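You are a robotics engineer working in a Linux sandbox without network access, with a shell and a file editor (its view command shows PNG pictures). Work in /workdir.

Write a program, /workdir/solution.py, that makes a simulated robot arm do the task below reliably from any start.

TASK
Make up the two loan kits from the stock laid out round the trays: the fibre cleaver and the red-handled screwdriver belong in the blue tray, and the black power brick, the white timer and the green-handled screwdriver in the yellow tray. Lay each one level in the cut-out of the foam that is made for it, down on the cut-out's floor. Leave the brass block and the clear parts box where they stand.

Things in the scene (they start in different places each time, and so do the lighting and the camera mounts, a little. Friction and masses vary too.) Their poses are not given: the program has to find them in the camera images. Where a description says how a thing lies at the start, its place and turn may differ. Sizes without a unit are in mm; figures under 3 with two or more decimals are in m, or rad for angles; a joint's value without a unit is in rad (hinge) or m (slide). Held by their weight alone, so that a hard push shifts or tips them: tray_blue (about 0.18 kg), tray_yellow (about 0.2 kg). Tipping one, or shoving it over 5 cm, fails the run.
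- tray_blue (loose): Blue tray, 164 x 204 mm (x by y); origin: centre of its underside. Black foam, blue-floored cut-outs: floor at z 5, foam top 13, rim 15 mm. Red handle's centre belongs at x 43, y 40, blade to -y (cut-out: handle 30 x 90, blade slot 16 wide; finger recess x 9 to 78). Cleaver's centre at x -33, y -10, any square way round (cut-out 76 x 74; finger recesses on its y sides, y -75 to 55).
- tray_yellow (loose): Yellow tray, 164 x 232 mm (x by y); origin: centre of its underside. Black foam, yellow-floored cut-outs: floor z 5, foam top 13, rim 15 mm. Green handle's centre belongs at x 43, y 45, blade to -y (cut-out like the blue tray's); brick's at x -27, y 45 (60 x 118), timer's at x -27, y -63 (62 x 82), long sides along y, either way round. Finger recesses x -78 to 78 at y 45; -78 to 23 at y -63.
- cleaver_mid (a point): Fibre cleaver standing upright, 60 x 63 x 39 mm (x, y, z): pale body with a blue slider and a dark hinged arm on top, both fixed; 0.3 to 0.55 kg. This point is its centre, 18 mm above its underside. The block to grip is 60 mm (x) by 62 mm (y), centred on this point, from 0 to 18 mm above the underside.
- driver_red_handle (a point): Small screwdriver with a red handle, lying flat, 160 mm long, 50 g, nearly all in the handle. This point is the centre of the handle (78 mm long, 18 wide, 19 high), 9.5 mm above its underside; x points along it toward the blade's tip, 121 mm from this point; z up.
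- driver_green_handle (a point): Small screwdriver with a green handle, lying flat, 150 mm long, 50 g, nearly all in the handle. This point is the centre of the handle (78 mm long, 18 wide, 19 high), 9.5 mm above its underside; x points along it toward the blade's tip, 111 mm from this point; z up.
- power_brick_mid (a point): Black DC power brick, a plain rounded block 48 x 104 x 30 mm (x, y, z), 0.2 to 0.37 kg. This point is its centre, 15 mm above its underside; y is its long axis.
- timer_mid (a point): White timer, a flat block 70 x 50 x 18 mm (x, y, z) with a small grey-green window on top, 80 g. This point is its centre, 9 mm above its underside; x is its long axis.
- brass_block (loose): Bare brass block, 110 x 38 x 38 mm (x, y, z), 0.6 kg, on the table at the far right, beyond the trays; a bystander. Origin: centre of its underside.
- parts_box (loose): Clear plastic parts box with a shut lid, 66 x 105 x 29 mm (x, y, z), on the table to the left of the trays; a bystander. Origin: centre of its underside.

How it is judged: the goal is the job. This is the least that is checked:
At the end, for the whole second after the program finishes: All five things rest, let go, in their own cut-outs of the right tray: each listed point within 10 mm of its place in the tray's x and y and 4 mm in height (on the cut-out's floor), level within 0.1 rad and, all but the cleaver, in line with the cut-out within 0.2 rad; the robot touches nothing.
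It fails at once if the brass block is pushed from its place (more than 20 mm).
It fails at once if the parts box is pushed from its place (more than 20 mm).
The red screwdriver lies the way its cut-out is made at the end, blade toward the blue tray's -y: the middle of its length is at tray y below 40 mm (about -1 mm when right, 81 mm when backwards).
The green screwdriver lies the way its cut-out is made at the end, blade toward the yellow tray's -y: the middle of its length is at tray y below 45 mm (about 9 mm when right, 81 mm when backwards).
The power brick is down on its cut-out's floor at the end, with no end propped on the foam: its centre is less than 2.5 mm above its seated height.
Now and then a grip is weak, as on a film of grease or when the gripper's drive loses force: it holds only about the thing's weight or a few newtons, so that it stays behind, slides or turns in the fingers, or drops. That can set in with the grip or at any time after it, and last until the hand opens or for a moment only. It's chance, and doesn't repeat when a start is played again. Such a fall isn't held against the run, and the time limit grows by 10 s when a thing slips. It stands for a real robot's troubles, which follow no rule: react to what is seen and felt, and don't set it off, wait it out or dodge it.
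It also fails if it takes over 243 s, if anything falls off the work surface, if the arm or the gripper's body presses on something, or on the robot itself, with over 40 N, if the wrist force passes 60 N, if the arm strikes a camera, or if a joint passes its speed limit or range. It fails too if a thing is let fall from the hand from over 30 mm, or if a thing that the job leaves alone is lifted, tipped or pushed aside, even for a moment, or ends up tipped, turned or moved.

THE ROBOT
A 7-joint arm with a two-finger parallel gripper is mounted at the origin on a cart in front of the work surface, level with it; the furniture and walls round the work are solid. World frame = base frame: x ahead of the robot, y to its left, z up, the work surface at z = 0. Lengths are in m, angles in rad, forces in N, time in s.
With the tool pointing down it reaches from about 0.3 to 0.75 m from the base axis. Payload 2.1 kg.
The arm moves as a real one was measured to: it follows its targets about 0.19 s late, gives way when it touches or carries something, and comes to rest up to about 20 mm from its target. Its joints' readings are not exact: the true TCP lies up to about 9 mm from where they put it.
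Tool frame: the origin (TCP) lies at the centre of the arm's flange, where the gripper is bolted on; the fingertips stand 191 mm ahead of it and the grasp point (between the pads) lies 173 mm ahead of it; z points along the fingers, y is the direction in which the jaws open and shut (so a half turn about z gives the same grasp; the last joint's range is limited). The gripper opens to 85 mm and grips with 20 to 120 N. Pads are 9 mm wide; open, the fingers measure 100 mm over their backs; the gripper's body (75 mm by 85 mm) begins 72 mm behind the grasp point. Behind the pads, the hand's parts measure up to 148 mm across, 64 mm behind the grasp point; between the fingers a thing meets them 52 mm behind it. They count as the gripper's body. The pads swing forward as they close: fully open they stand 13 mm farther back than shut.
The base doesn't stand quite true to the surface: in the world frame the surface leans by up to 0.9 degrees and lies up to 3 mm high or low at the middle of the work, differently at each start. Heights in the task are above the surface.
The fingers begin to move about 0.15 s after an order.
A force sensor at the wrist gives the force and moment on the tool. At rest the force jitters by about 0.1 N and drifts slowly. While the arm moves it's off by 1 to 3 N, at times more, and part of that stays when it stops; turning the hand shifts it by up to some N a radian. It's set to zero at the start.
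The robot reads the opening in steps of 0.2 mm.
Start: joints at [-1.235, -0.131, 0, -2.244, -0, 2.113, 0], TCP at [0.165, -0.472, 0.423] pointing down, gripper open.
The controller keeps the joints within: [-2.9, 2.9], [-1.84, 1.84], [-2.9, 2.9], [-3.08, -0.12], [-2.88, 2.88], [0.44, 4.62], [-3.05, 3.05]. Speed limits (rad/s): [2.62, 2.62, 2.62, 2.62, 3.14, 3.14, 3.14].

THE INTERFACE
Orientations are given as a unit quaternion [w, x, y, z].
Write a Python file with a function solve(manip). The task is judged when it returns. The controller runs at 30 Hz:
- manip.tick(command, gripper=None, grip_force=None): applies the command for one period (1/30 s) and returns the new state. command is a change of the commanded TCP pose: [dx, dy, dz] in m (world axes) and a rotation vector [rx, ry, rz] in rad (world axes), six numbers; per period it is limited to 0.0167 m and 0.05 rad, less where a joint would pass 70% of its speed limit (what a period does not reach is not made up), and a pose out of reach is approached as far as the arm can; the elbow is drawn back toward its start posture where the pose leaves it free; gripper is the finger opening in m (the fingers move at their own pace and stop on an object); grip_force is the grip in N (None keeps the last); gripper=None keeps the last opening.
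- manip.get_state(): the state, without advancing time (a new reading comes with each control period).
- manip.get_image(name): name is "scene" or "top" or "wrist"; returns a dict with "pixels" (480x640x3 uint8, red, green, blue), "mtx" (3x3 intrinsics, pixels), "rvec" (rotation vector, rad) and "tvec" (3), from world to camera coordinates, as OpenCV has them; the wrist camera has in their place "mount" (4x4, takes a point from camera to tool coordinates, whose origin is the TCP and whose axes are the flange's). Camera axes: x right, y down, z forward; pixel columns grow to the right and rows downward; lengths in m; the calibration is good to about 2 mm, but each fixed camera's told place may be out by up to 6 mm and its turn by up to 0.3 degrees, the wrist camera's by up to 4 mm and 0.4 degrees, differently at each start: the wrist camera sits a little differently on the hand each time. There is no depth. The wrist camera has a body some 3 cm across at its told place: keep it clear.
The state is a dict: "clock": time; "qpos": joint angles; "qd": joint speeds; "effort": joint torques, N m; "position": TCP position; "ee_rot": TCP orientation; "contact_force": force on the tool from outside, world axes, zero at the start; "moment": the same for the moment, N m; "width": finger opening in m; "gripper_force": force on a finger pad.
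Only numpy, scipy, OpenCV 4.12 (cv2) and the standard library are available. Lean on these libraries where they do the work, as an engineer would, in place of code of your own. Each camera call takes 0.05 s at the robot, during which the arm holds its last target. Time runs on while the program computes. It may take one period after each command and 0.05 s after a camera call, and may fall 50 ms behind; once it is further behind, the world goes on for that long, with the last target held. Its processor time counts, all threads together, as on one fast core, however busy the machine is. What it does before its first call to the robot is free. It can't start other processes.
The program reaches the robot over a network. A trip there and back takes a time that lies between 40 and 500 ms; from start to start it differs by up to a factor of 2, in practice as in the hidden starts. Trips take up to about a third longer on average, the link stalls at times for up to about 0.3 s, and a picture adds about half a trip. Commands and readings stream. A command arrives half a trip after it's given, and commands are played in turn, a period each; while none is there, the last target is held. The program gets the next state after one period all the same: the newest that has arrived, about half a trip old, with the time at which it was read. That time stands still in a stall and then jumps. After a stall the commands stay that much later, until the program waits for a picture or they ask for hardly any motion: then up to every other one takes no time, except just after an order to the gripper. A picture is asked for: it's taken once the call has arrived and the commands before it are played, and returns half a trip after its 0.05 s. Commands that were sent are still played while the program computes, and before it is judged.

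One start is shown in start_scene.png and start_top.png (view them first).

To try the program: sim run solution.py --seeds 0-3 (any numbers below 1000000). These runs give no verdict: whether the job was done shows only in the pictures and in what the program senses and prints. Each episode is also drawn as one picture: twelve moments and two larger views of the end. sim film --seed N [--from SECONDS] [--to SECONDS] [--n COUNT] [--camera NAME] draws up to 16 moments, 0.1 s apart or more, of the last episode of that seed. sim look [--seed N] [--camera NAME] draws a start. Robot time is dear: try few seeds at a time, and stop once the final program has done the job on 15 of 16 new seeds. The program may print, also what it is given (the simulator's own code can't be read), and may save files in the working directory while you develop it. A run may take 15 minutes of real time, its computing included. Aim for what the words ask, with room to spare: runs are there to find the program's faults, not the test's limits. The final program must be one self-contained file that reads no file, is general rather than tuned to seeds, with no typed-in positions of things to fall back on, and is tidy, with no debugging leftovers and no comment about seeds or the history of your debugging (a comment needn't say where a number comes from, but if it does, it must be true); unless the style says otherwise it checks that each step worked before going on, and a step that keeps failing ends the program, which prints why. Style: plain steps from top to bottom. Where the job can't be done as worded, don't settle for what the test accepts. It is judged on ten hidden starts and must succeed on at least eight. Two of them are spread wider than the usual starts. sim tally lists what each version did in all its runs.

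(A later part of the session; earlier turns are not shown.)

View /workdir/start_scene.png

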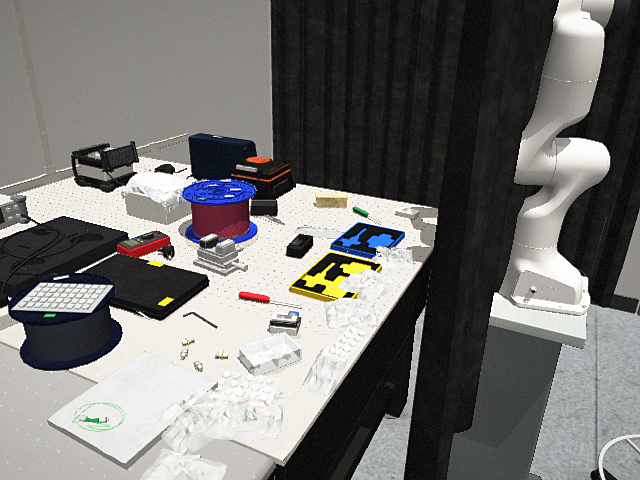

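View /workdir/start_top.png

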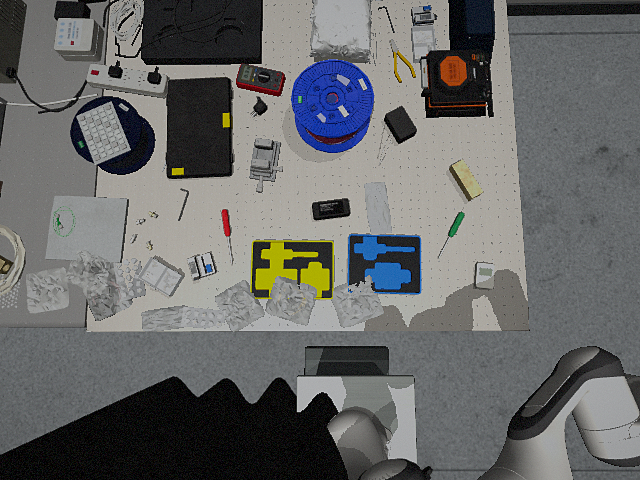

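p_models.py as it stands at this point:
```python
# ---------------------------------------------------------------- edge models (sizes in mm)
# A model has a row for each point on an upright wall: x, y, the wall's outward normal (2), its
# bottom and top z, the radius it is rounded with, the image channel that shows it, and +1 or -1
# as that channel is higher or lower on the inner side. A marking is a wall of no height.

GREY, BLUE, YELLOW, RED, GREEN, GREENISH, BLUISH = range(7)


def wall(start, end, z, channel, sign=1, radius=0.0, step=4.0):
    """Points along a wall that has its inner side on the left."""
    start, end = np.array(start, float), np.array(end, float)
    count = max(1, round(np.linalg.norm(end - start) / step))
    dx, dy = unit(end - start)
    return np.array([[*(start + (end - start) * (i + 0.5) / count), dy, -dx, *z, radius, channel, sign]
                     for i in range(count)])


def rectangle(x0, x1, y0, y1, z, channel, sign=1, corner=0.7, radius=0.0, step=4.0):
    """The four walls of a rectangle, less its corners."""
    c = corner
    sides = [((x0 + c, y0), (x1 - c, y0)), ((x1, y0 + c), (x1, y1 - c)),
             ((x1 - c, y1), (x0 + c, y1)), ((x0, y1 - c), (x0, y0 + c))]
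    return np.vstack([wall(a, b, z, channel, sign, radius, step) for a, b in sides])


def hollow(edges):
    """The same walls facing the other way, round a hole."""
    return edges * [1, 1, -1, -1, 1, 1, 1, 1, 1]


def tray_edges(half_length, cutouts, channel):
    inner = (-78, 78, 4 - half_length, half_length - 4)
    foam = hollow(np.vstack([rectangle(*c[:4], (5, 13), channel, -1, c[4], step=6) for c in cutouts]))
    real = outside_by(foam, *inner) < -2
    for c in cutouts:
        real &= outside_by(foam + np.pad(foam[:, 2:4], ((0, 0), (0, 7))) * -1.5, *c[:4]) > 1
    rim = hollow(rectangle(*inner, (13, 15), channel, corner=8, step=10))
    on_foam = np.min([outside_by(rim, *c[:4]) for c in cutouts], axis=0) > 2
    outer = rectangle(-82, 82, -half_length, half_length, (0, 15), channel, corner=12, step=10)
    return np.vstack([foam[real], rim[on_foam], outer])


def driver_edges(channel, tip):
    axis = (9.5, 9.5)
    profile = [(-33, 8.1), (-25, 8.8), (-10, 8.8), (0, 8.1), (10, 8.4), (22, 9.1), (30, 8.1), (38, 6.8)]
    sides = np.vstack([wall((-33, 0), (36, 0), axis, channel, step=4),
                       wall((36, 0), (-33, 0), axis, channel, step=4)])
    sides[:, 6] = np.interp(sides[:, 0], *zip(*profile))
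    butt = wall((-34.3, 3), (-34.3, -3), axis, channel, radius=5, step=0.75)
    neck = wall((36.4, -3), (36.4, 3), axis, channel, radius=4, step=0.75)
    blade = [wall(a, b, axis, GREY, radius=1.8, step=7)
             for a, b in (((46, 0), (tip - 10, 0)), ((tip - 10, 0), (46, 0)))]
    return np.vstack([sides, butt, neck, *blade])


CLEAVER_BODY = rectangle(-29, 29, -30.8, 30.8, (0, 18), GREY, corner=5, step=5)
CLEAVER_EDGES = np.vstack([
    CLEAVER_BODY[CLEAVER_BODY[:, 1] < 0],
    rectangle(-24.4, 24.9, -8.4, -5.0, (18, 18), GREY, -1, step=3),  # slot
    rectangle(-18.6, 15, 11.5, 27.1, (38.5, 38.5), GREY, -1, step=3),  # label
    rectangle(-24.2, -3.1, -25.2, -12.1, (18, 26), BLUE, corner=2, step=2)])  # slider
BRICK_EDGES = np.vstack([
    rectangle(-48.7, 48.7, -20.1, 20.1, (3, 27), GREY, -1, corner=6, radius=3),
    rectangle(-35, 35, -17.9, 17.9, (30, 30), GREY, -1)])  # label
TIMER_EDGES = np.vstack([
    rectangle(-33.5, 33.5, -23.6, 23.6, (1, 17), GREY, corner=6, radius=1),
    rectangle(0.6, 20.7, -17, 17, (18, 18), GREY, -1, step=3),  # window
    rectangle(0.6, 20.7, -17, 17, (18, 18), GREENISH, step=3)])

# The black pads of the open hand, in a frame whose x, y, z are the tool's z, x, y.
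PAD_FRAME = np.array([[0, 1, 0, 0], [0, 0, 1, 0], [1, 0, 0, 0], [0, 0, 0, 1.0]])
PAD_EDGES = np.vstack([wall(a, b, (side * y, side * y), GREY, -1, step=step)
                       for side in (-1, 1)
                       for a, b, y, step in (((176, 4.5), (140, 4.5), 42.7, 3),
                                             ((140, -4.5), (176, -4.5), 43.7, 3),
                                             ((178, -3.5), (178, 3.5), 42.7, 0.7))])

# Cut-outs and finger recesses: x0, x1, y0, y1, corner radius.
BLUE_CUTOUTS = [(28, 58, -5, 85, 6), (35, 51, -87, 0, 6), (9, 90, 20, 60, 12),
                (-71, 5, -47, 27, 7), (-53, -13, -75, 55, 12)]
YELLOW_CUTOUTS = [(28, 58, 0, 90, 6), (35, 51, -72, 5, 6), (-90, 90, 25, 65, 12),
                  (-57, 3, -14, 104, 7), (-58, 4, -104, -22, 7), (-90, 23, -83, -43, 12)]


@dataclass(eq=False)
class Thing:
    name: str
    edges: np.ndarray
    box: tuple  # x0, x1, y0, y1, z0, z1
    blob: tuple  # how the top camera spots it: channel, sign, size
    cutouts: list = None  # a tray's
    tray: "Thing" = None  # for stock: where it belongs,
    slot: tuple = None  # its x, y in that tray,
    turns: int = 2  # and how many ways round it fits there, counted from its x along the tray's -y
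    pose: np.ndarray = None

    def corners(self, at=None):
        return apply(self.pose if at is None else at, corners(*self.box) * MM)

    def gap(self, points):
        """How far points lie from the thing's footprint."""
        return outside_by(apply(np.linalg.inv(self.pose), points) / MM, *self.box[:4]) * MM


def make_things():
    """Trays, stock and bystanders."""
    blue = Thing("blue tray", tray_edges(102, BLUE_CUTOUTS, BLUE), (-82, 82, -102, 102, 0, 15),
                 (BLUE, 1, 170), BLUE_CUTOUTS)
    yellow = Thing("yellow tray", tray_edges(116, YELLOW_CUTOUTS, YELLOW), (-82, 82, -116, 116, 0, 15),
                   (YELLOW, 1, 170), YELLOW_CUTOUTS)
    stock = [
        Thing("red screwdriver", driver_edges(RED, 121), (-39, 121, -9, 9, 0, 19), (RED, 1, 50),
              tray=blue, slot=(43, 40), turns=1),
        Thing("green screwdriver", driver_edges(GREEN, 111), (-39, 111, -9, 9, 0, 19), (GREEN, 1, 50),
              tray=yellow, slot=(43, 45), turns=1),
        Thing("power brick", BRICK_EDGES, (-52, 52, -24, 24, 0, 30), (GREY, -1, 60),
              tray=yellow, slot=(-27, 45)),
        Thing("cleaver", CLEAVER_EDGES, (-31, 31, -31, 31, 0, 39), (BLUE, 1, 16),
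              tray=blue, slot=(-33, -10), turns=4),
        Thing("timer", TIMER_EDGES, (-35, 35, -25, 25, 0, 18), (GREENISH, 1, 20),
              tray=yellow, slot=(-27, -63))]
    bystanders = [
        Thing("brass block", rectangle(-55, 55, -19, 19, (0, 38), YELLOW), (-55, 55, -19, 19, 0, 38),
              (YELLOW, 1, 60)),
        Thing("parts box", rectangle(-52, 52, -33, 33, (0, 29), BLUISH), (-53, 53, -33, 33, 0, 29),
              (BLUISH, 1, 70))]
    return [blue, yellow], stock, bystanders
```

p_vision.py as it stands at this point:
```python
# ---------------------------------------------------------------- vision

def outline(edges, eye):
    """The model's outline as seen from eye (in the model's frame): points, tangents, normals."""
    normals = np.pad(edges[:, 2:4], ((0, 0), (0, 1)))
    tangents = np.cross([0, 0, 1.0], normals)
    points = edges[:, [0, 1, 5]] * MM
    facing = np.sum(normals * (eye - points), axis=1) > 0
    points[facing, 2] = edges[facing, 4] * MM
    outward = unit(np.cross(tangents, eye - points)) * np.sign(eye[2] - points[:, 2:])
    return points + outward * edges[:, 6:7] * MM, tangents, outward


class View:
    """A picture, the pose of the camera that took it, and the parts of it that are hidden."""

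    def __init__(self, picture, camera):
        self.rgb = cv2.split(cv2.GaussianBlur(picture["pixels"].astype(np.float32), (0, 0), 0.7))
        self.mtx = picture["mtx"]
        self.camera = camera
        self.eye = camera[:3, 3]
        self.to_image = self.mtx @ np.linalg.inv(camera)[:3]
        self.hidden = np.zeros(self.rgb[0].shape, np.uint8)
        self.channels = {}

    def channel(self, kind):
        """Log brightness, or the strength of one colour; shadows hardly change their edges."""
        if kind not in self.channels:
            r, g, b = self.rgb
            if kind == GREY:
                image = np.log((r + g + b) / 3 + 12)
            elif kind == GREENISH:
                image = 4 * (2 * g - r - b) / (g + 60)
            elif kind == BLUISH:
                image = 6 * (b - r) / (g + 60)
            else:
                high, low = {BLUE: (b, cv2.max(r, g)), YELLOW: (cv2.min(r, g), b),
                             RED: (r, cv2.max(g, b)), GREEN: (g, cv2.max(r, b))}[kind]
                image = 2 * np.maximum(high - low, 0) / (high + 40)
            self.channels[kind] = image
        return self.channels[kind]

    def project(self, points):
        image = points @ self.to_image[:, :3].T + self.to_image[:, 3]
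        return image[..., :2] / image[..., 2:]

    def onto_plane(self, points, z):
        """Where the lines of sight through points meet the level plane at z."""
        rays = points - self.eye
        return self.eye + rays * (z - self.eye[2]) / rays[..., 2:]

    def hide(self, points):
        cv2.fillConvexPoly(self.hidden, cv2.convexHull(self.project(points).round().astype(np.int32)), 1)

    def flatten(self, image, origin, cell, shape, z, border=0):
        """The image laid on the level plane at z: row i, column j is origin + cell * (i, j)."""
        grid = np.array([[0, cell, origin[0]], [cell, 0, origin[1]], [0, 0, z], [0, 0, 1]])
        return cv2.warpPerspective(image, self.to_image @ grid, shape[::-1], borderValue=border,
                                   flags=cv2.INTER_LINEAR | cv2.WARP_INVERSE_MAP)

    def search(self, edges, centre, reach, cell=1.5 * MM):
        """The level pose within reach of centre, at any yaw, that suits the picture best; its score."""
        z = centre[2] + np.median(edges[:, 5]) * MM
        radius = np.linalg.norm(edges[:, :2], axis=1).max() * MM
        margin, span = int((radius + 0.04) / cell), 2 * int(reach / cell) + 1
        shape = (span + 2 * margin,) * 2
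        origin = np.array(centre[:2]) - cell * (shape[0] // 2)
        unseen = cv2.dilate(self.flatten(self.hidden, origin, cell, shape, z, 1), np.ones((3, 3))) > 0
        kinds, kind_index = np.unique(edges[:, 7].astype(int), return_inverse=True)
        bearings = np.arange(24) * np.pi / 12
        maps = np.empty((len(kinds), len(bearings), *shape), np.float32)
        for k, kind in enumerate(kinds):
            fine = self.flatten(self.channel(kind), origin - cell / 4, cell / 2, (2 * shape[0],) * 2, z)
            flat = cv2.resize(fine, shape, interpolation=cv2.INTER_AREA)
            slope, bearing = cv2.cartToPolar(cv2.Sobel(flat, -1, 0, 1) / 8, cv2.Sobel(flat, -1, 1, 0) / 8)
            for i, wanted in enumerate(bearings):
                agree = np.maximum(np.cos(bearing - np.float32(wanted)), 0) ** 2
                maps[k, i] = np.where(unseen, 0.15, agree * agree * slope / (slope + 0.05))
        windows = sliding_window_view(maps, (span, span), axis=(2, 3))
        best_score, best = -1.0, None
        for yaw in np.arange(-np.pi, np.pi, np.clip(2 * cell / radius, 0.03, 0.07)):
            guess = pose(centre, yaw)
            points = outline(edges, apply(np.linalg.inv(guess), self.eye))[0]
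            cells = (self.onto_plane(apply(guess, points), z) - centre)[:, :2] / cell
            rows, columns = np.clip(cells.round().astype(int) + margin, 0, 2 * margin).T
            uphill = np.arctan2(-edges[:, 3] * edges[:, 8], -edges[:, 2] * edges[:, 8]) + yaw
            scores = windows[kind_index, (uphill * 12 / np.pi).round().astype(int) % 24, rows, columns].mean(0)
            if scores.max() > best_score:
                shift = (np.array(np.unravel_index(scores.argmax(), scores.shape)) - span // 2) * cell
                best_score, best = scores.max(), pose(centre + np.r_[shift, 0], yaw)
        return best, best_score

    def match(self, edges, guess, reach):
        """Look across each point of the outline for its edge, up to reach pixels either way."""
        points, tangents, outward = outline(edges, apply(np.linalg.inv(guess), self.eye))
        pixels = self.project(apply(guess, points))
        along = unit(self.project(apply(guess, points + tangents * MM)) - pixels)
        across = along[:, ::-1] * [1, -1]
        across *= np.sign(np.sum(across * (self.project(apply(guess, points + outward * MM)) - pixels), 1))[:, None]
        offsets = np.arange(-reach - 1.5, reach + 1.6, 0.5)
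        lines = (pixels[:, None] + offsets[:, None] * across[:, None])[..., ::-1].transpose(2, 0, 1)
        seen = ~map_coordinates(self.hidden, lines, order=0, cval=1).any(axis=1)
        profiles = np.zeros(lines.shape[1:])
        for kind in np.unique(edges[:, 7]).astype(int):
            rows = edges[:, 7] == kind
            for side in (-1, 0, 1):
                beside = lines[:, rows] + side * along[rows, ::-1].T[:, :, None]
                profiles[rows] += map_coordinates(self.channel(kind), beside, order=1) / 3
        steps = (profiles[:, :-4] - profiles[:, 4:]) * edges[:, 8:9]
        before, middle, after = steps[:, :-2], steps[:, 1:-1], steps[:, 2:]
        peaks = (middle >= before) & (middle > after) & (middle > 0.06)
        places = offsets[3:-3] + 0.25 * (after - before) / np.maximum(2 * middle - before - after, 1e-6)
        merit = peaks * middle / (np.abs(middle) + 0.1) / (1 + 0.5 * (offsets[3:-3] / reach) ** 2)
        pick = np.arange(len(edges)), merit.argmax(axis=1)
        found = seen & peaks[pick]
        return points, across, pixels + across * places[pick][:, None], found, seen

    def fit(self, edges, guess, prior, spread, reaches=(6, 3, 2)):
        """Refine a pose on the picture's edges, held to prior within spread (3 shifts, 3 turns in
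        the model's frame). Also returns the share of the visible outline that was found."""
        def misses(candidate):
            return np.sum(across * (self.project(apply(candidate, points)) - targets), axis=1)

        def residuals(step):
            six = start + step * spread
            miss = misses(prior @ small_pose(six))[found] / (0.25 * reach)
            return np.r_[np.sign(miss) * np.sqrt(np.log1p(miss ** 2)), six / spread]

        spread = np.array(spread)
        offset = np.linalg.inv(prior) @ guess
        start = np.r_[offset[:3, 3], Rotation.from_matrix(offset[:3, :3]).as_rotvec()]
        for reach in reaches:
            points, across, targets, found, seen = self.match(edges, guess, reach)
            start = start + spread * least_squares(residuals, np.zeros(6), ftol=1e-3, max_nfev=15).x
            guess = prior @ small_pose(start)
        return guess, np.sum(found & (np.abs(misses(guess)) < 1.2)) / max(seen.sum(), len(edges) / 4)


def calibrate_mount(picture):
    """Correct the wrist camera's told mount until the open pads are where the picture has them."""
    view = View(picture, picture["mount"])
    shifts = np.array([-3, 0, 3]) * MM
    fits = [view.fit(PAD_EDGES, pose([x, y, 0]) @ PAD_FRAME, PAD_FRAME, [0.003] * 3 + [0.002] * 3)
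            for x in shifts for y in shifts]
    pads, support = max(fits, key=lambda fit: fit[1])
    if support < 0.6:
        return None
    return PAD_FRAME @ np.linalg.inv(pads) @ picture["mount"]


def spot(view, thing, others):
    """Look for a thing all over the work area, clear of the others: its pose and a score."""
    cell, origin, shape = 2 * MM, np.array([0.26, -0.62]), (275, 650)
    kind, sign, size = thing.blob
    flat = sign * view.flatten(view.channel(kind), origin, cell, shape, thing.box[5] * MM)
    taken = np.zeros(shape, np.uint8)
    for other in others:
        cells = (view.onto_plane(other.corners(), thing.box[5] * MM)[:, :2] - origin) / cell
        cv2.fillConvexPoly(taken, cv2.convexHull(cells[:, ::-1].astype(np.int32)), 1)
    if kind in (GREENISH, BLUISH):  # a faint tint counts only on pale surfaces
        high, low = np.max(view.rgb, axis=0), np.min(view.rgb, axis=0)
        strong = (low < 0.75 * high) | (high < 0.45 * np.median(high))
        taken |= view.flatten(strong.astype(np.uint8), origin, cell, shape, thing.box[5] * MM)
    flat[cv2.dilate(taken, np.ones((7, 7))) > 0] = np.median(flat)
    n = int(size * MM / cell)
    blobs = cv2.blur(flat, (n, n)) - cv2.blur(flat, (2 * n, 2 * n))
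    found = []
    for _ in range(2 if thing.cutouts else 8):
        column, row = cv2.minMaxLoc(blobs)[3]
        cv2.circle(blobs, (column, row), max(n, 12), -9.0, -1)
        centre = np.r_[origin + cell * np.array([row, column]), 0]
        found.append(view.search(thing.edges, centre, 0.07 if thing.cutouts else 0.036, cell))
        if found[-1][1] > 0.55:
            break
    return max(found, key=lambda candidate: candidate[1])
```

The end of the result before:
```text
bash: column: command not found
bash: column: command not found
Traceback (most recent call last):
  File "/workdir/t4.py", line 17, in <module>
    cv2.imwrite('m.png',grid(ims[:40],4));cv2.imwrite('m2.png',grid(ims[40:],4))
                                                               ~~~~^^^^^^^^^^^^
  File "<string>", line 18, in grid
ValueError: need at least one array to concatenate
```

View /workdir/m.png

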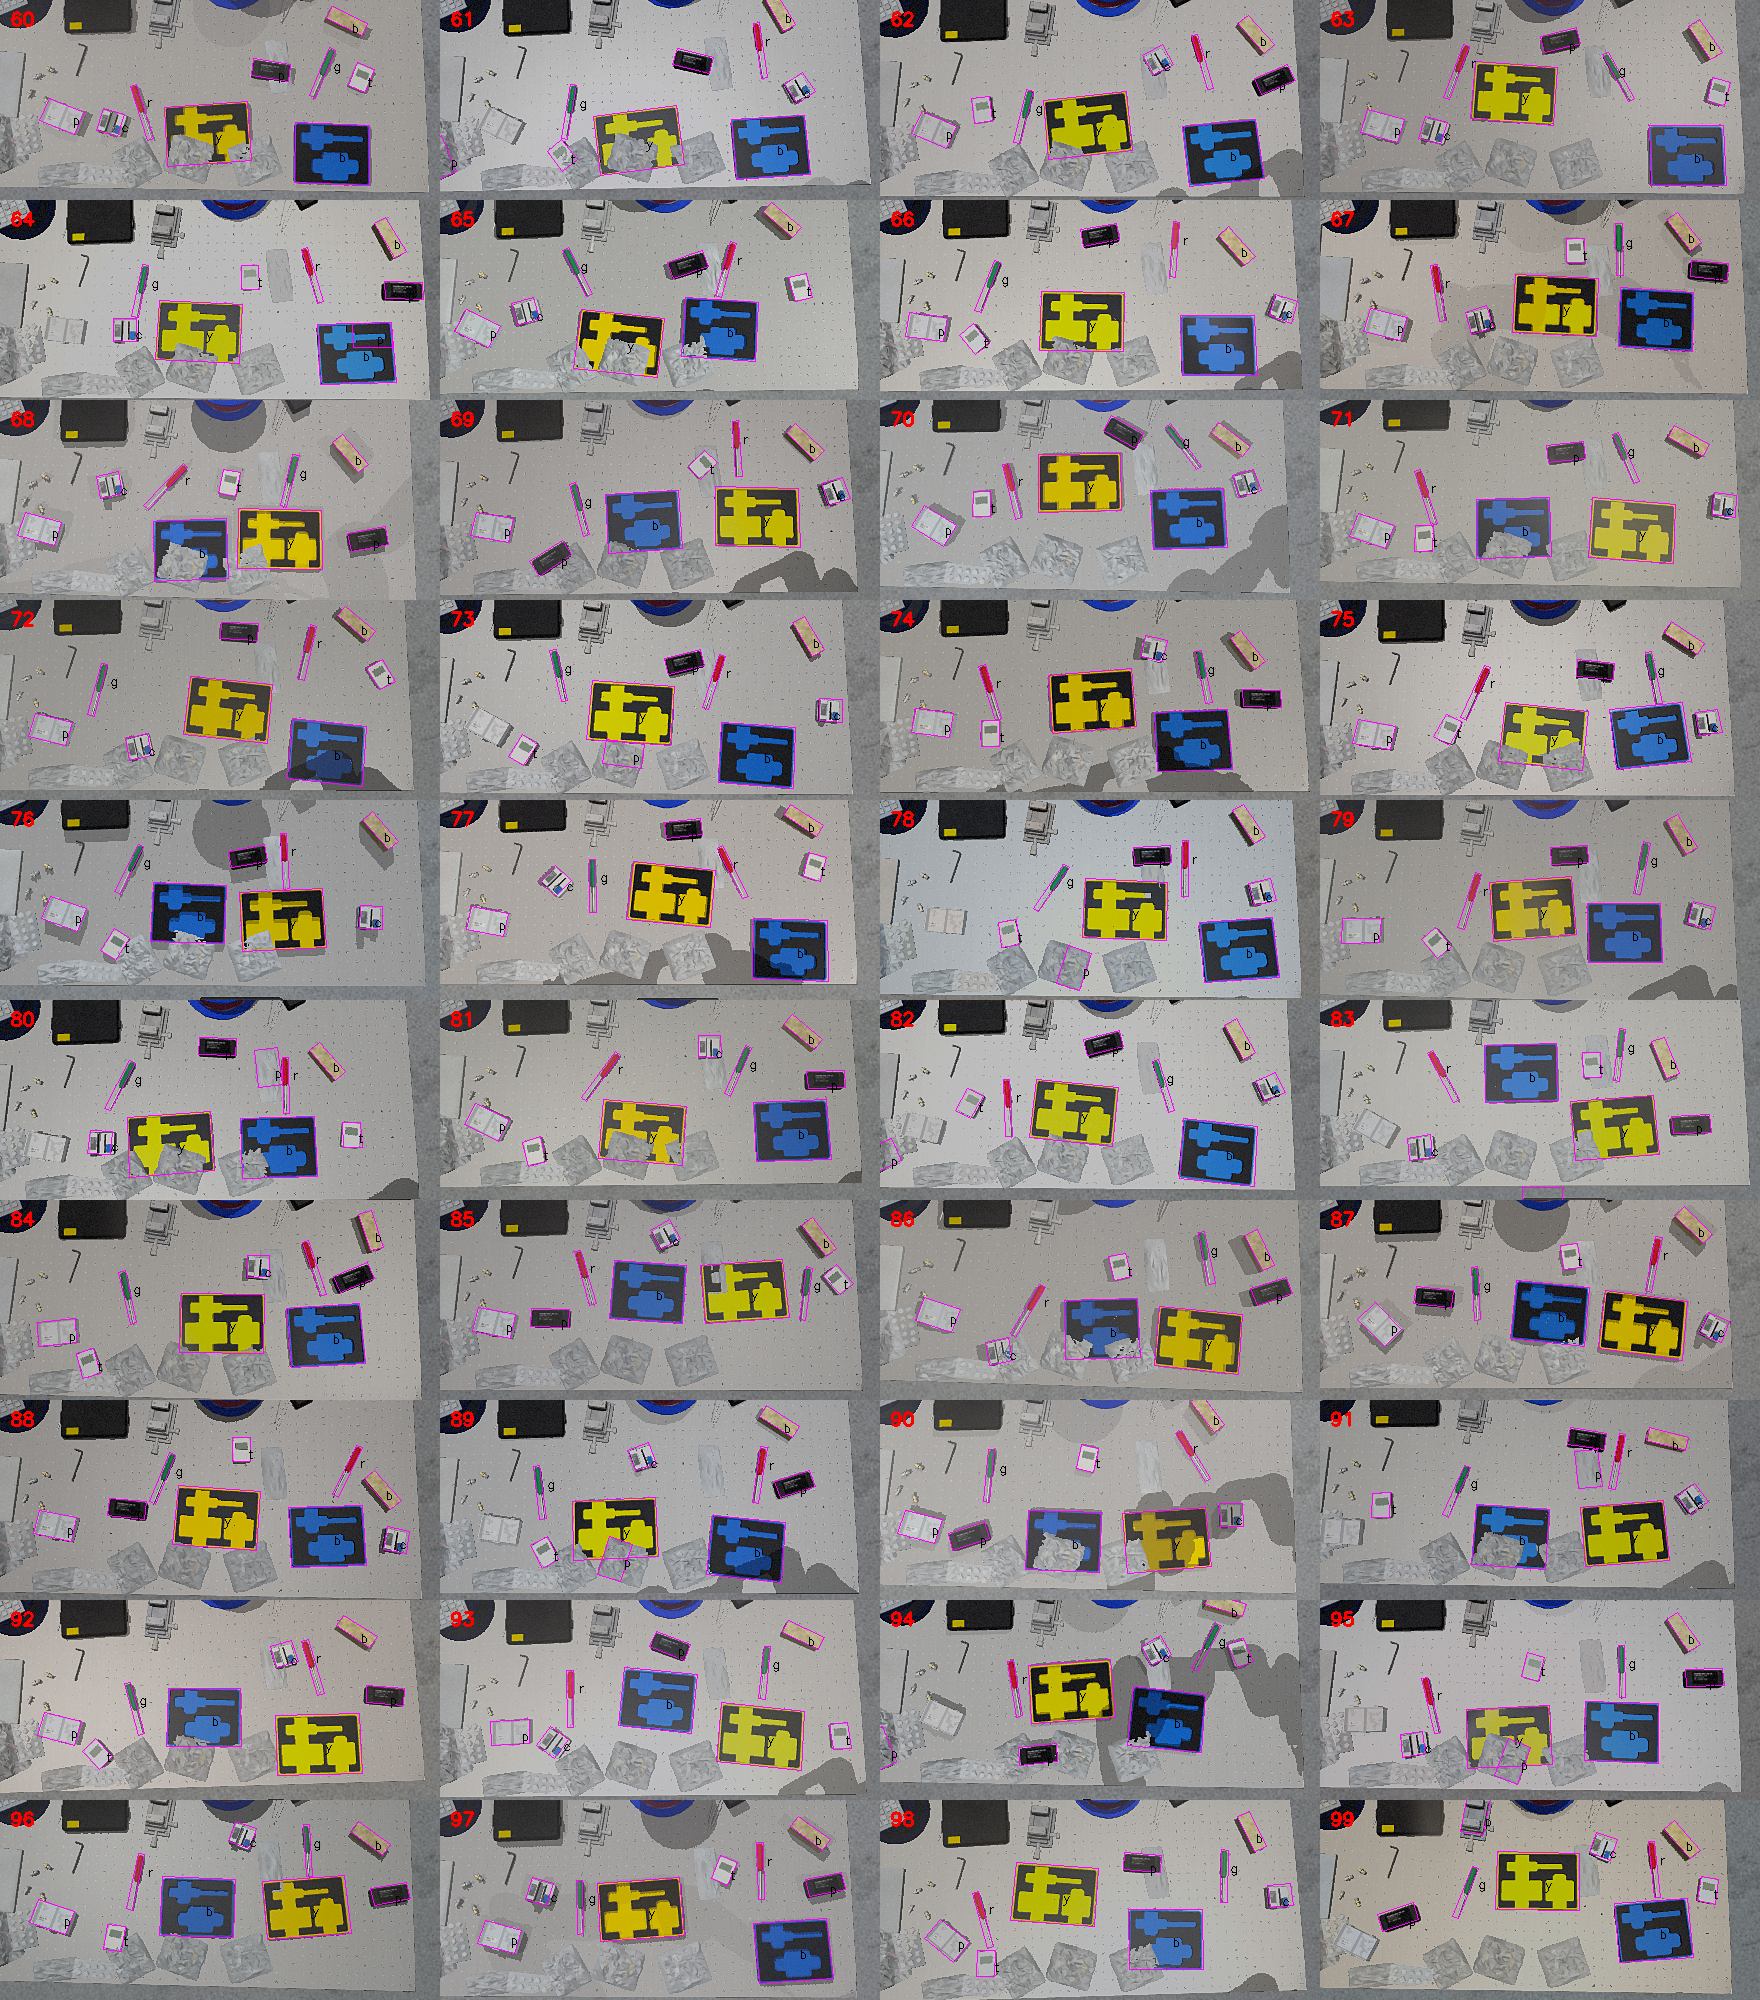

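```bash
cd /workdir; python3 - <<'E'
s=open('p_models.py').read()
s=s.replace("GREENISH, BLUISH = range(7)","GREENISH = range(6)")
a=s.index("    bystanders = [")
s=s[:a]+'''    block = Thing("brass block", rectangle(-55, 55, -19, 19, (0, 38), YELLOW), (-55, 55, -19, 19, 0, 38),
                  (YELLOW, 1, 60))
    return [blue, yellow], stock, block


'''
s=s.replace('"""Trays, stock and bystanders."""','"""The trays, the stock and the brass block."""')
s=s.replace("    pose: np.ndarray = None\n","""    pose: np.ndarray = None
    fell: bool = False  # it has left the hand unplanned, so it may lie any way
    felt_seated: bool = False  # it was felt to touch down on its cut-out's floor
""")
open('p_models.py','w').write(s)
s=open('p_vision.py').read()
s=s.replace("""            elif kind == BLUISH:
                image = 6 * (b - r) / (g + 60)
""","").replace("if kind in (GREENISH, BLUISH):","if kind == GREENISH:")
open('p_vision.py','w').write(s)
E
cat > p_arm.py <<'E'
# ---------------------------------------------------------------- the arm

FINGERTIPS = pose([0, 0, 0.191])  # of the shut hand, in the tool's frame
OPEN = 0.085
GRIP_FORCE = 60
# Modified Denavit-Hartenberg parameters a, d, alpha.
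LINKS = [(0, 0.333, 0), (0, 0, -np.pi / 2), (0, 0.316, np.pi / 2), (0.0825, 0, np.pi / 2),
         (-0.0825, 0.384, -np.pi / 2), (0, 0, np.pi / 2), (0.088, 0.107, np.pi / 2)]
# Friction leaves each joint at least this far behind its target, in rad.
FRICTION_LAG = np.array([0.002, 0.011, 0.002, 0.016, 0.010, 0.021, 0.014])


class Slipped(Exception):
    """The fingers have lost the thing."""


def swing(width):
    """How far the fingertips stand behind their shut place at this opening."""
    return 0.0568 - np.sqrt(0.0571 ** 2 - (width / 2 - 0.006) ** 2)


def fingertip_jacobian(joints):
    frame, frames = np.eye(4), []
    for (a, d, alpha), angle in zip(LINKS, joints):
        frame = frame @ small_pose([a, 0, 0, alpha, 0, 0]) @ pose([0, 0, d], angle)
        frames.append(frame)
    axes, origins = np.array(frames)[:, :3, 2], np.array(frames)[:, :3, 3]
    return np.vstack([np.cross(axes, (frame @ FINGERTIPS)[:3, 3] - origins).T, axes.T])


def tool_pose(aim):
    """An aim is the fingertips' x, y, z, the tilts about x and y from straight down, and the yaw."""
    return (small_pose([*aim[:5], 0]) @ pose([0, 0, 0], aim[5]) @ np.diag([1.0, -1, -1, 1])
            @ np.linalg.inv(FINGERTIPS))


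def aim_of(tool, near_yaw):
    yaw = near_yaw + wrap(yaw_of(tool) - near_yaw)
    return np.r_[(tool @ FINGERTIPS)[:3, 3], tool[1, 2], -tool[0, 2], yaw]


class Arm:
    """Moves the fingertips to an aim, making up for joint friction and for what it last fell short."""

    def __init__(self, manip):
        self.manip = manip
        self.state = manip.get_state()
        self.commanded = self.tool()
        self.aim = aim_of(self.commanded, 0.0)
        self.trim = np.zeros(6)
        self.goal = self.aim.copy()
        self.directions = np.zeros(7)
        self.forces = deque([self.state["contact_force"]], maxlen=5)
        self.opening = OPEN
        self.held_width = None
        self.mount = None

    def tool(self):
        result = pose(self.state["position"])
        result[:3, :3] = Rotation.from_quat(self.state["ee_rot"], scalar_first=True).as_matrix()
        return result

    def where(self):
        return aim_of(self.tool(), self.aim[5])

    def force(self):
        return np.mean(self.forces, axis=0)

    def tick(self):
        jacobian = fingertip_jacobian(self.state["qpos"])
        goal = self.aim + self.trim
        joint_step = np.linalg.pinv(jacobian) @ (goal - self.goal)
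        self.directions = np.clip(self.directions + np.clip(joint_step / 0.002, -0.4, 0.4), -1, 1)
        self.goal = goal
        wanted = tool_pose(goal + jacobian @ (FRICTION_LAG * self.directions))
        shift = wanted[:3, 3] - self.commanded[:3, 3]
        turn = Rotation.from_matrix(wanted[:3, :3] @ self.commanded[:3, :3].T).as_rotvec()
        command = np.r_[shift, turn] / max(1, np.linalg.norm(shift) / 0.014, np.linalg.norm(turn) / 0.042)
        self.commanded[:3, 3] += command[:3]
        self.commanded[:3, :3] = small_pose(command)[:3, :3] @ self.commanded[:3, :3]
        self.state = self.manip.tick(command, self.opening, GRIP_FORCE)
        self.forces.append(self.state["contact_force"])
        if self.held_width and self.state["width"] < self.held_width - 0.008:
            self.held_width = None
            raise Slipped

    def wait(self, seconds):
        end = self.state["clock"] + seconds
        while self.state["clock"] < end:
            self.tick()

    def settle(self):
        """Wait until the last command has had time to show in the readings and the arm is still."""
        self.wait(0.6)
        for _ in range(15):
            before = self.where()
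            self.wait(0.12)
            if np.all(np.abs(self.where() - before) < [0.4 * MM] * 3 + [0.002] * 3):
                break

    def move(self, aim, speed=0.22, correct=False, stop_force=None):
        """Go to an aim in a straight line and come to rest; returns what is left of the way.
        With correct, the present shortfall is made up too. A push from below of stop_force ends it."""
        start, trim, start_force = self.aim, self.trim, self.force()
        way = np.array(aim) - start
        shortfall = np.clip(start - self.where(), [-0.015] * 3 + [-0.05] * 3, [0.015] * 3 + [0.05] * 3) * correct
        ticks = int(30 * max(0.35, np.linalg.norm(way[:3]) / speed, np.linalg.norm(way[3:]) / 0.8,
                             1.8 * np.linalg.norm(way[:3]) ** 0.5))
        for t in np.arange(1, ticks + 1) / ticks:
            share = t * t * (3 - 2 * t)
            self.aim, self.trim = start + share * way, trim + share * shortfall
            self.tick()
            if stop_force and self.force()[2] - start_force[2] > stop_force:
                break
        self.settle()
        return aim - self.where()

    def line_up(self, aim, tolerance):
        """Come to an aim from above, and keep correcting while it is missed sideways."""
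        left = self.move(aim, stop_force=10)
        for _ in range(3):
            if np.linalg.norm(left[:2]) < tolerance[0] and abs(left[5]) < tolerance[1]:
                break
            left = self.move(self.aim - [0, 0, max(left[2], 0) + 1.5 * MM, 0, 0, 0], correct=True)
        return left

    def rise(self, z):
        self.move(np.r_[self.aim[:2], z, self.aim[3:]], speed=0.12)

    def grip(self, opening):
        """Order an opening and wait for the fingers to stop; returns the opening they stop at."""
        self.opening = opening
        self.wait(0.75)
        for _ in range(10):
            before = self.state["width"]
            self.wait(0.12)
            if abs(self.state["width"] - before) < 0.5 * MM:
                break
        return self.state["width"]

    def look(self):
        """A wrist picture, with the hand's own parts hidden."""
        picture = self.manip.get_image("wrist")
        self.tick()
        tool, half = self.tool(), self.state["width"] / 2
        view = View(picture, tool @ self.mount)
        tip = FINGERTIPS[2, 3] - swing(2 * half)
        for side in (-1, 1):
            finger = corners(-0.006, 0.006, side * half, side * (half + 0.010), tip - 0.05, tip)
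            knuckle = corners(-0.015, 0.015, side * (half + 0.003), side * (half + 0.03), tip - 0.08, tip - 0.042)
            view.hide(apply(tool, finger))
            view.hide(apply(tool, np.vstack([knuckle, corners(-0.02, 0.02, side * 0.012, side * 0.07, 0.07, 0.075)])))
        view.hidden[450:] = 1
        return view


E
cat > p_main.py <<'E'
# ---------------------------------------------------------------- the job

HOVER = 0.08  # the fingertips' height over the surface for looking and for moving empty
FLOOR, RIM = 0.005, 0.015  # heights in a tray
FINGER_ROOM = 0.009  # between each pad and the thing when the hand is open round it
ATTEMPTS = 5


class Job:
    def __init__(self, manip):
        self.manip = manip
        self.trays, self.stock, self.block = make_things()
        self.arm = Arm(manip)
        self.plane = np.zeros(3)

    # ---- what is where

    def others(self, item):
        return [t for t in (*self.trays, *self.stock, self.block) if t is not item and t.pose is not None]

    def surface(self, point):
        return self.plane @ [point[0], point[1], 1]

    def on_surface(self, rough, height=0.0):
        """A rough pose, laid level with the surface at a height over it."""
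        x, y = rough[:2, 3]
        slope = small_pose([x, y, self.surface((x, y)) + height, self.plane[1], -self.plane[0], 0])
        return slope @ pose([0, 0, 0], yaw_of(rough))

    def tray_under(self, point, margin=0.0):
        return next((tray for tray in self.trays if tray.gap(point) < margin), None)

    def slot_pose(self, item, turn):
        x, y = item.slot
        return item.tray.pose @ pose([x * MM, y * MM, FLOOR], -np.pi / 2 + turn * 2 * np.pi / item.turns)

    def top_view(self):
        picture = self.manip.get_image("top")
        return View(picture, np.linalg.inv(small_pose(np.r_[np.ravel(picture["tvec"]), np.ravel(picture["rvec"])])))

    def calibrate_camera(self):
        for _ in range(3):
            self.arm.grip(OPEN)
            self.arm.mount = calibrate_mount(self.manip.get_image("wrist"))
            if self.arm.mount is not None:
                return
            self.arm.move(self.arm.aim + [0.1, 0.04, 0, 0, 0, 0])
        raise Failed("the wrist camera doesn't show the finger pads")

    def find_everything(self):
        for _ in range(3):
            view = self.top_view()
            for thing in (*self.trays, self.block, *self.stock):
                if thing.pose is None:
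                    found, score = spot(view, thing, self.others(thing))
                    thing.pose = found if score > 0.3 else None
            missing = [thing.name for thing in (*self.trays, *self.stock) if thing.pose is None]
            if not missing:
                return
        raise Failed("the top camera doesn't show the " + " or the ".join(missing))

    def survey_trays(self):
        """Measure both trays from close by, and with them the height and lean of the surface."""
        for tray in sorted(self.trays, key=lambda t: t.pose[1, 3]):
            x, y = tray.pose[:2, 3]
            for height in (0.12, 0.15, 0.18):
                self.arm.move([x + 0.04, y, height, 0, 0, 0])
                view = self.arm.look()
                rough, _ = view.search(tray.edges, np.array([x, y, 0]), 0.04)
                found, support = view.fit(tray.edges, rough, rough, [0.01, 0.01, 0.01, 0.01, 0.01, 0.05], (8, 4, 2))
                if support > 0.3:
                    tray.pose = found
                    break
            else:
                raise Failed(f"the wrist camera can't make out the {tray.name}")
        feet = np.vstack([tray.corners()[::2] for tray in self.trays])
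        self.plane = np.linalg.lstsq(np.c_[feet[:, :2], np.ones(len(feet))], feet[:, 2], rcond=None)[0]

    def measure_tray(self, view, tray):
        """Update a tray's pose; it may have been shoved."""
        spread = [0.003, 0.003, 0.002, 0.004, 0.004, 0.01]
        found, support = view.fit(tray.edges, tray.pose, tray.pose, spread, (8, 4, 2))
        if support < 0.7:
            rough = self.on_surface(view.search(tray.edges, tray.pose[:3, 3], 0.05)[0])
            moved, moved_support = view.fit(tray.edges, rough, rough, spread)
            if moved_support > support + 0.15:
                found, support = moved, moved_support
        if support > 0.2:
            tray.pose = found

    def measure_item(self, view, item, reach):
        """The item's pose if it shows within reach of where it is thought to be, else None."""
        on_tray = self.tray_under(item.pose[:3, 3], 0.03 if item.fell else 0)
        height = 0.0 if not on_tray else FLOOR if item.felt_seated else 0.009
        rough, _ = view.search(item.edges, self.on_surface(item.pose, height)[:3, 3], reach)
        prior = self.on_surface(rough, height)
        if on_tray or item.fell:
            spread, reaches = [0.01, 0.01, 0.005, 0.08, 0.08, 0.1], (9, 6, 4, 3, 2)
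        else:
            spread, reaches = [0.01, 0.01, 0.0015, 0.003, 0.003, 0.1], (6, 3, 2)
        found, support = view.fit(item.edges, prior, prior, spread, reaches)
        return found if support > 0.45 else None

    # ---- choosing a grip

    @staticmethod
    def grip_width(item):
        return (item.box[3] - item.box[2]) * MM

    def finger_points(self, item, yaw):
        """The patches of the surface that the fingers sweep as they close on the item."""
        half = self.grip_width(item) / 2
        points = [[x, side * y, 0] for x in (-0.006, 0.006) for side in (-1, 1)
                  for y in (half + 0.003, half + FINGER_ROOM, half + FINGER_ROOM + 0.008)]
        return apply(pose(item.pose[:3, 3], yaw), points)

    def crowding(self, item, yaw):
        """0 if the fingers have room beside the item at this yaw, 1 or more if they would touch something."""
        beside = [t for t in self.others(item) if t is not self.tray_under(item.pose[:3, 3])]
        gap = min(t.gap(self.finger_points(item, yaw)).min() for t in beside)
        return max(0.0, 1 - gap / 0.012)

    def choose_yaws(self, item):
        """The hand's yaw for taking the item and for laying it down."""
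        x, y = item.pose[:2, 3]
        tray = item.tray.pose
        bearings = np.array([np.arctan2(y, x), np.arctan2(tray[1, 3], tray[0, 3])])
        beside_parts_box = y > max(t.pose[1, 3] for t in self.trays) + 0.15
        options = []
        for take in yaw_of(item.pose) + np.linspace(0, 2 * np.pi, max(item.turns, 2), endpoint=False):
            for turn in range(item.turns):
                slot = self.slot_pose(item, turn)
                lay = take + yaw_of(slot) - yaw_of(item.pose)
                last_joint = wrap(np.array([take, lay]) - bearings)
                jaws_along_tray_y = abs(np.cos(lay - yaw_of(tray))) > 0.7
                if np.abs(last_joint).max() > 2.65 or jaws_along_tray_y != (item.turns == 4):
                    continue
                yaws = bearings + last_joint
                camera_off_tray = (tray[:2, 3] - slot[:2, 3]) @ [np.cos(lay), np.sin(lay)] > 0
                cost = (0.3 * abs(last_joint[0]) + 0.1 * abs(yaws[1] - yaws[0]) + 0.1 * abs(yaws[0] - self.arm.aim[5])
                        + camera_off_tray + 3 * self.crowding(item, take) + beside_parts_box * abs(np.cos(take)))
                options.append((cost, *yaws))
        return min(options)[1:]

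    # ---- the steps for one item

    def locate(self, item):
        """Hover over the item and measure it and any tray under it. Returns whether it was seen."""
        reach = 0.09 if item.fell else 0.03
        for _ in range(3):
            yaw = self.arm.aim[5] if item.fell or item.felt_seated else self.choose_yaws(item)[0]
            point = item.pose[:3, 3]
            self.arm.opening = OPEN if item.fell else self.arm.opening
            self.arm.move([*point[:2], self.surface(point) + HOVER + 0.04 * (reach > 0.03), 0, 0, yaw])
            view = self.arm.look()
            tray = self.tray_under(point, 0.05 * item.fell)
            if tray:
                self.measure_tray(view, tray)
            found = self.measure_item(view, item, reach)
            if found is None:
                return False
            item.pose = found
            if reach <= 0.03 and np.linalg.norm(found[:2, 3] - point[:2]) < 0.025:
                break
            reach = 0.03
        return True

    def look_from_top(self, item):
        """Take the arm out of the top camera's way and look for a lost item."""
        self.arm.rise(0.2)
        self.arm.move([0.25, -0.47, 0.23, 0, 0, -1.0])
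        view = self.top_view()
        found, score = max((spot(view, item, others) for others in (self.others(item), [])), key=lambda f: f[1])
        if score > 0.3:
            item.pose, item.fell = found, True
        self.arm.move([*item.pose[:2, 3], 0.2, 0, 0, self.choose_yaws(item)[0]])

    def is_seated(self, item):
        offset = min((np.linalg.inv(self.slot_pose(item, turn)) @ item.pose for turn in range(item.turns)),
                     key=lambda o: abs(yaw_of(o)))
        level = np.arcsin(abs(offset[2, 0])) if item.turns == 1 else tilt_of(offset)
        footprint = apply(item.tray.pose.T * 0 + np.linalg.inv(item.tray.pose), item.corners()[::2]) / MM
        return np.abs(offset[:2, 3]).max() < 0.008 and abs(yaw_of(offset)) < 0.15 and offset[2, 3] < 0.004 and level < 0.09

    def take(self, item, yaw):
        """Grip the item. Returns its pose in the tool's frame, or None if the fingers miss it."""
        arm, width = self.arm, self.grip_width(item)
        x, y, underside = item.pose[:3, 3]
        tips = underside + 0.004
        for tray in self.trays:
            points = apply(np.linalg.inv(tray.pose), self.finger_points(item, yaw)) / MM
            in_cutout = np.min([outside_by(points, *c[:4]) for c in tray.cutouts], axis=0) < 0
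            if np.any((outside_by(points, *tray.box[:4]) < 0) & ~in_cutout):
                tips = np.clip(tray.pose[2, 3] + RIM + MM, tips, underside + min(0.4 * item.box[5], 11) * MM)
        arm.opening = min(OPEN, width + 2 * FINGER_ROOM)
        arm.line_up(np.array([x, y, underside + item.box[5] * MM + 0.008, 0, 0, yaw]), (0.005, 0.05))
        grasp = np.array([x, y, tips - swing(width), 0, 0, yaw])
        left = arm.move(grasp, speed=0.04, correct=True, stop_force=8)
        if np.abs(left[:3]).max() > 0.0025 and left[2] > -0.008:
            left = arm.move(grasp, correct=True)
        if left[2] < -0.008:
            return None
        closed = arm.grip(0.0)
        if not width - 0.007 < closed < width + 0.005:
            return None
        arm.held_width = closed
        # The jaws centre the item and turn it square to themselves.
        grip = np.linalg.inv(arm.tool()) @ item.pose
        axis = grip[:3, np.abs(grip[1, :2]).argmax()]
        grip[:3, :3] = Rotation.align_vectors([0, np.sign(axis[1]), 0], axis)[0].as_matrix() @ grip[:3, :3]
        grip[1, 3] = 0
        return grip

    def carrying_height(self, item, goal):
        """A height for the item's underside that clears the parts box and everything near its way."""
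        way = np.linspace(item.pose[:3, 3], goal, 25)
        radius = np.hypot(item.box[1], item.box[3]) * MM + 0.015
        tops = [t.box[5] * MM + FLOOR for t in self.others(item) if t.gap(way).min() < radius]
        return max(0.03, *tops) + 0.018

    def measure_grip(self, view, item, grip):
        """The item's pose in the tool's frame as the picture has it, or None if it is badly askew."""
        tool = self.arm.tool()
        found, support = view.fit(item.edges, tool @ grip, tool @ grip, [0.002, 0.002, 0.002, 0.01, 0.01, 0.02])
        if support < 0.75:
            pads = pose([0, 0, 0.18])
            for slide in (0.003, 0.008, 0.013):
                for pitch in (-0.3, -0.15, 0, 0.15, 0.3):
                    prior = tool @ pads @ small_pose([0, 0, slide, 0, pitch, 0]) @ np.linalg.inv(pads) @ grip
                    slid, slid_support = view.fit(item.edges, prior, prior, [0.003] * 3 + [0.06, 0.06, 0.02], (8, 4, 2))
                    if slid_support > support + 0.1:
                        found, support = slid, slid_support
        return np.linalg.inv(tool) @ found if support > 0.4 else None

    def press_down(self, aim):
        """Lower the held item to an aim and on until it rests on something; returns the height left over."""
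        free = self.arm.force()[2]
        for extra in (0.005, 0.011, 0.018):
            self.arm.move(aim - [0, 0, extra, 0, 0, 0], speed=0.025, correct=extra == 0.005, stop_force=12)
            above = self.arm.where()[2] - aim[2]
            if self.arm.force()[2] - free > 2.0 and above > -0.006 or above > 0.008 - extra:
                break
        return above

    def lay(self, item, grip, yaw):
        """Carry the held item to its cut-out and set it on the floor. Returns whether it was felt to arrive."""
        arm, tray = self.arm, item.tray
        turn = min(range(item.turns),
                   key=lambda k: abs(wrap(yaw_of(self.slot_pose(item, k) @ np.linalg.inv(grip)) - yaw)))
        aim = aim_of(self.slot_pose(item, turn) @ np.linalg.inv(grip), yaw)
        lift = self.carrying_height(item, aim[:3]) - FLOOR
        home = arm.aim.copy()
        arm.rise(max(home[2] + lift + FLOOR - (item.pose[2, 3] - self.surface(home)), home[2] + 0.03))
        # The camera needs the middle of the tray on its own side of the fingers.
        ahead = np.array([np.cos(yaw), np.sin(yaw)])
        lookout = ahead * max(0.0, (tray.pose[:2, 3] - aim[:2]) @ ahead + 0.04)
        for _ in range(2):
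            arm.move(aim + [*lookout, lift, 0, 0, 0], speed=0.18, correct=True)
            view = arm.look()
            seen = self.measure_grip(view, item, grip)
            if seen is None:
                arm.move(home + [0, 0, lift + FLOOR, 0, 0, 0], speed=0.15)
                arm.move(home, speed=0.03, stop_force=4)
                return False
            grip = seen
            view.hide(item.corners(arm.tool() @ grip))
            self.measure_tray(view, tray)
            aim = aim_of(self.slot_pose(item, turn) @ np.linalg.inv(grip), yaw)
            if np.linalg.norm(lookout) > 0.02:
                arm.move(aim + [0, 0, lift, 0, 0, 0])
            arm.line_up(aim + [0, 0, 0.02, 0, 0, 0], (0.003, 0.02))
            if self.press_down(aim) < 0.004:
                return True
            self.last = aim
            if _ == 0:
                arm.rise(aim[2] + lift)
        return False

    def let_go(self, item):
        self.arm.held_width = None
        self.arm.grip(min(OPEN, self.grip_width(item) + 2 * FINGER_ROOM))

    def put_in_place(self, item):
        arm = self.arm
        for _ in range(ATTEMPTS):
            if not self.locate(item):
                if item.felt_seated:
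                    print(f"{item.name}: felt to be seated, but too covered to be seen")
                    return
                self.look_from_top(item)
                continue
            if self.is_seated(item):
                print(f"{item.name}: seated")
                return
            take_yaw, lay_yaw = self.choose_yaws(item)
            if abs(take_yaw - arm.aim[5]) > 0.4:
                arm.move(np.r_[arm.aim[:5], take_yaw])
            item.felt_seated = False
            grip = self.take(item, take_yaw)
            if grip is None:
                print(f"{item.name}: the grip failed")
                item.fell = True
            else:
                try:
                    item.felt_seated = self.lay(item, grip, lay_yaw)
                except Slipped:
                    print(f"{item.name}: slipped out of the hand")
                item.fell = not item.felt_seated
                item.pose = arm.tool() @ grip
            self.let_go(item)
            arm.rise(self.surface(arm.aim) + HOVER)
        raise Failed(f"the {item.name} is still not in its cut-out after {ATTEMPTS} attempts")


def solve(manip):
    job = Job(manip)
    try:
        job.find_everything()
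        job.calibrate_camera()
        job.survey_trays()
        waiting = list(job.stock)
        while waiting:
            item = min(waiting, key=lambda i: round(job.crowding(i, job.choose_yaws(i)[0]), 1))
            job.put_in_place(item)
            waiting.remove(item)
        print("both kits are made up")
    except Failed as reason:
        print("stopped:", reason)
E
cat > p_dev.py <<'E'

# ======== development harness
import pickle,os,traceback,time
np.set_printoptions(precision=1,suppress=True,linewidth=200)
_L=[];_V=[];_J=[None]
def _clk(): return _J[0].arm.state['clock'] if _J[0] else 0
def _p(*a): _L.append('%6.1f '%_clk()+' '.join(str(x) for x in a))
_print=print
def print(*a): _p('>>',*a);_print('%.1f'%_clk(),*a)
def _wrap(cls,name,after):
    f=getattr(cls,name)
    def g(self,*a,**k):
        r=f(self,*a,**k);after(self,r,*a,**k);return r
    setattr(cls,name,g)
def _vi(s,r,pic,cam): s.px=pic['pixels'];s.id=len(_V);_V.append(dict(pic=pic,cam=cam,fits=[],view=s,t=_clk()))
_wrap(View,'__init__',_vi)
def _name(e):
    j=_J[0];return next((t.name for t in (*j.trays,*j.stock,j.block) if t.edges is e),'pads')
def _fit(s,r,e,g,prior,*a,**k):
    d=np.linalg.inv(prior)@r[0];_V[s.id]['fits'].append((_name(e),r[0],r[1],prior,s.hidden.copy()));
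    if _name(e)!='pads': _p('  fit v%d'%s.id,_name(e),'sup %.2f'%r[1],r[0][:3,3]*1e3,'d',d[:3,3]*1e3,cv2.Rodrigues(d[:3,:3])[0].ravel()*1e3)
_wrap(View,'fit',_fit)
_wrap(View,'search',lambda s,r,e,*a,**k: s.id and _p('  search',_name(e),'%.2f'%r[1]))
_wrap(Arm,'move',lambda s,r,aim,**k:_p('move',np.array(aim)[:3]*1e3,'%.2f'%aim[5],'C' if k.get('correct') else ' ','left',r*1e3,'F',s.force(),'w %.1f g %.0f'%(s.state['width']*1e3,s.state['gripper_force'])))
_wrap(Arm,'grip',lambda s,r,o:_p('grip',o,'%.1f'%(r*1e3),'g %.0f'%s.state['gripper_force'],'off',(s.aim-s.where())*1e3,'F',s.force()))
_wrap(Job,'press_down',lambda s,r,*a:_p('PRESS above %.1f'%(r*1e3)))
_wrap(Job,'survey_trays',lambda s,r:_p('plane',s.plane*1e3))
def _seat(s,r,item):
    o=min((np.linalg.inv(s.slot_pose(item,k))@item.pose for k in range(item.turns)),key=lambda o:abs(yaw_of(o)))
    if np.linalg.norm(o[:2,3])<.04:
        _p('SEAT',item.name,r,o[:3,3]*1e3,cv2.Rodrigues(o[:3,:3])[0].ravel()*1e3);_print('      ',_L[-1])
_wrap(Job,'is_seated',_seat)
_wrap(Job,'__init__',lambda s,r,m:_J.__setitem__(0,s))
_T=[]
_wrap(Arm,'tick',lambda s,r:_T.append((s.aim.copy(),s.goal.copy(),s.state)))
_solve=solve
def solve(m):
    try: _solve(m)
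    except Exception: _print(traceback.format_exc())
    finally:
        for v in _V: v.pop('view')
        n=len([f for f in os.listdir('data') if f.startswith('run') and f.endswith('.log')]);key='%.1f'%_V[0]['pic']['mtx'][0,0]
        fn='data/run%03d_%s'%(n,key);open(fn+'.log','w').write('\n'.join(_L)+'\n');pickle.dump((_V,_T),open(fn+'.pkl','wb'));_print(fn)
E
cat > build.sh <<'E'
cat p_head.py p_models.py p_vision.py p_arm.py p_main.py > solution.py; cat solution.py p_dev.py > dev.py
E
sh build.sh; sim run dev.py --seeds 0; cat data/run000*.log
```

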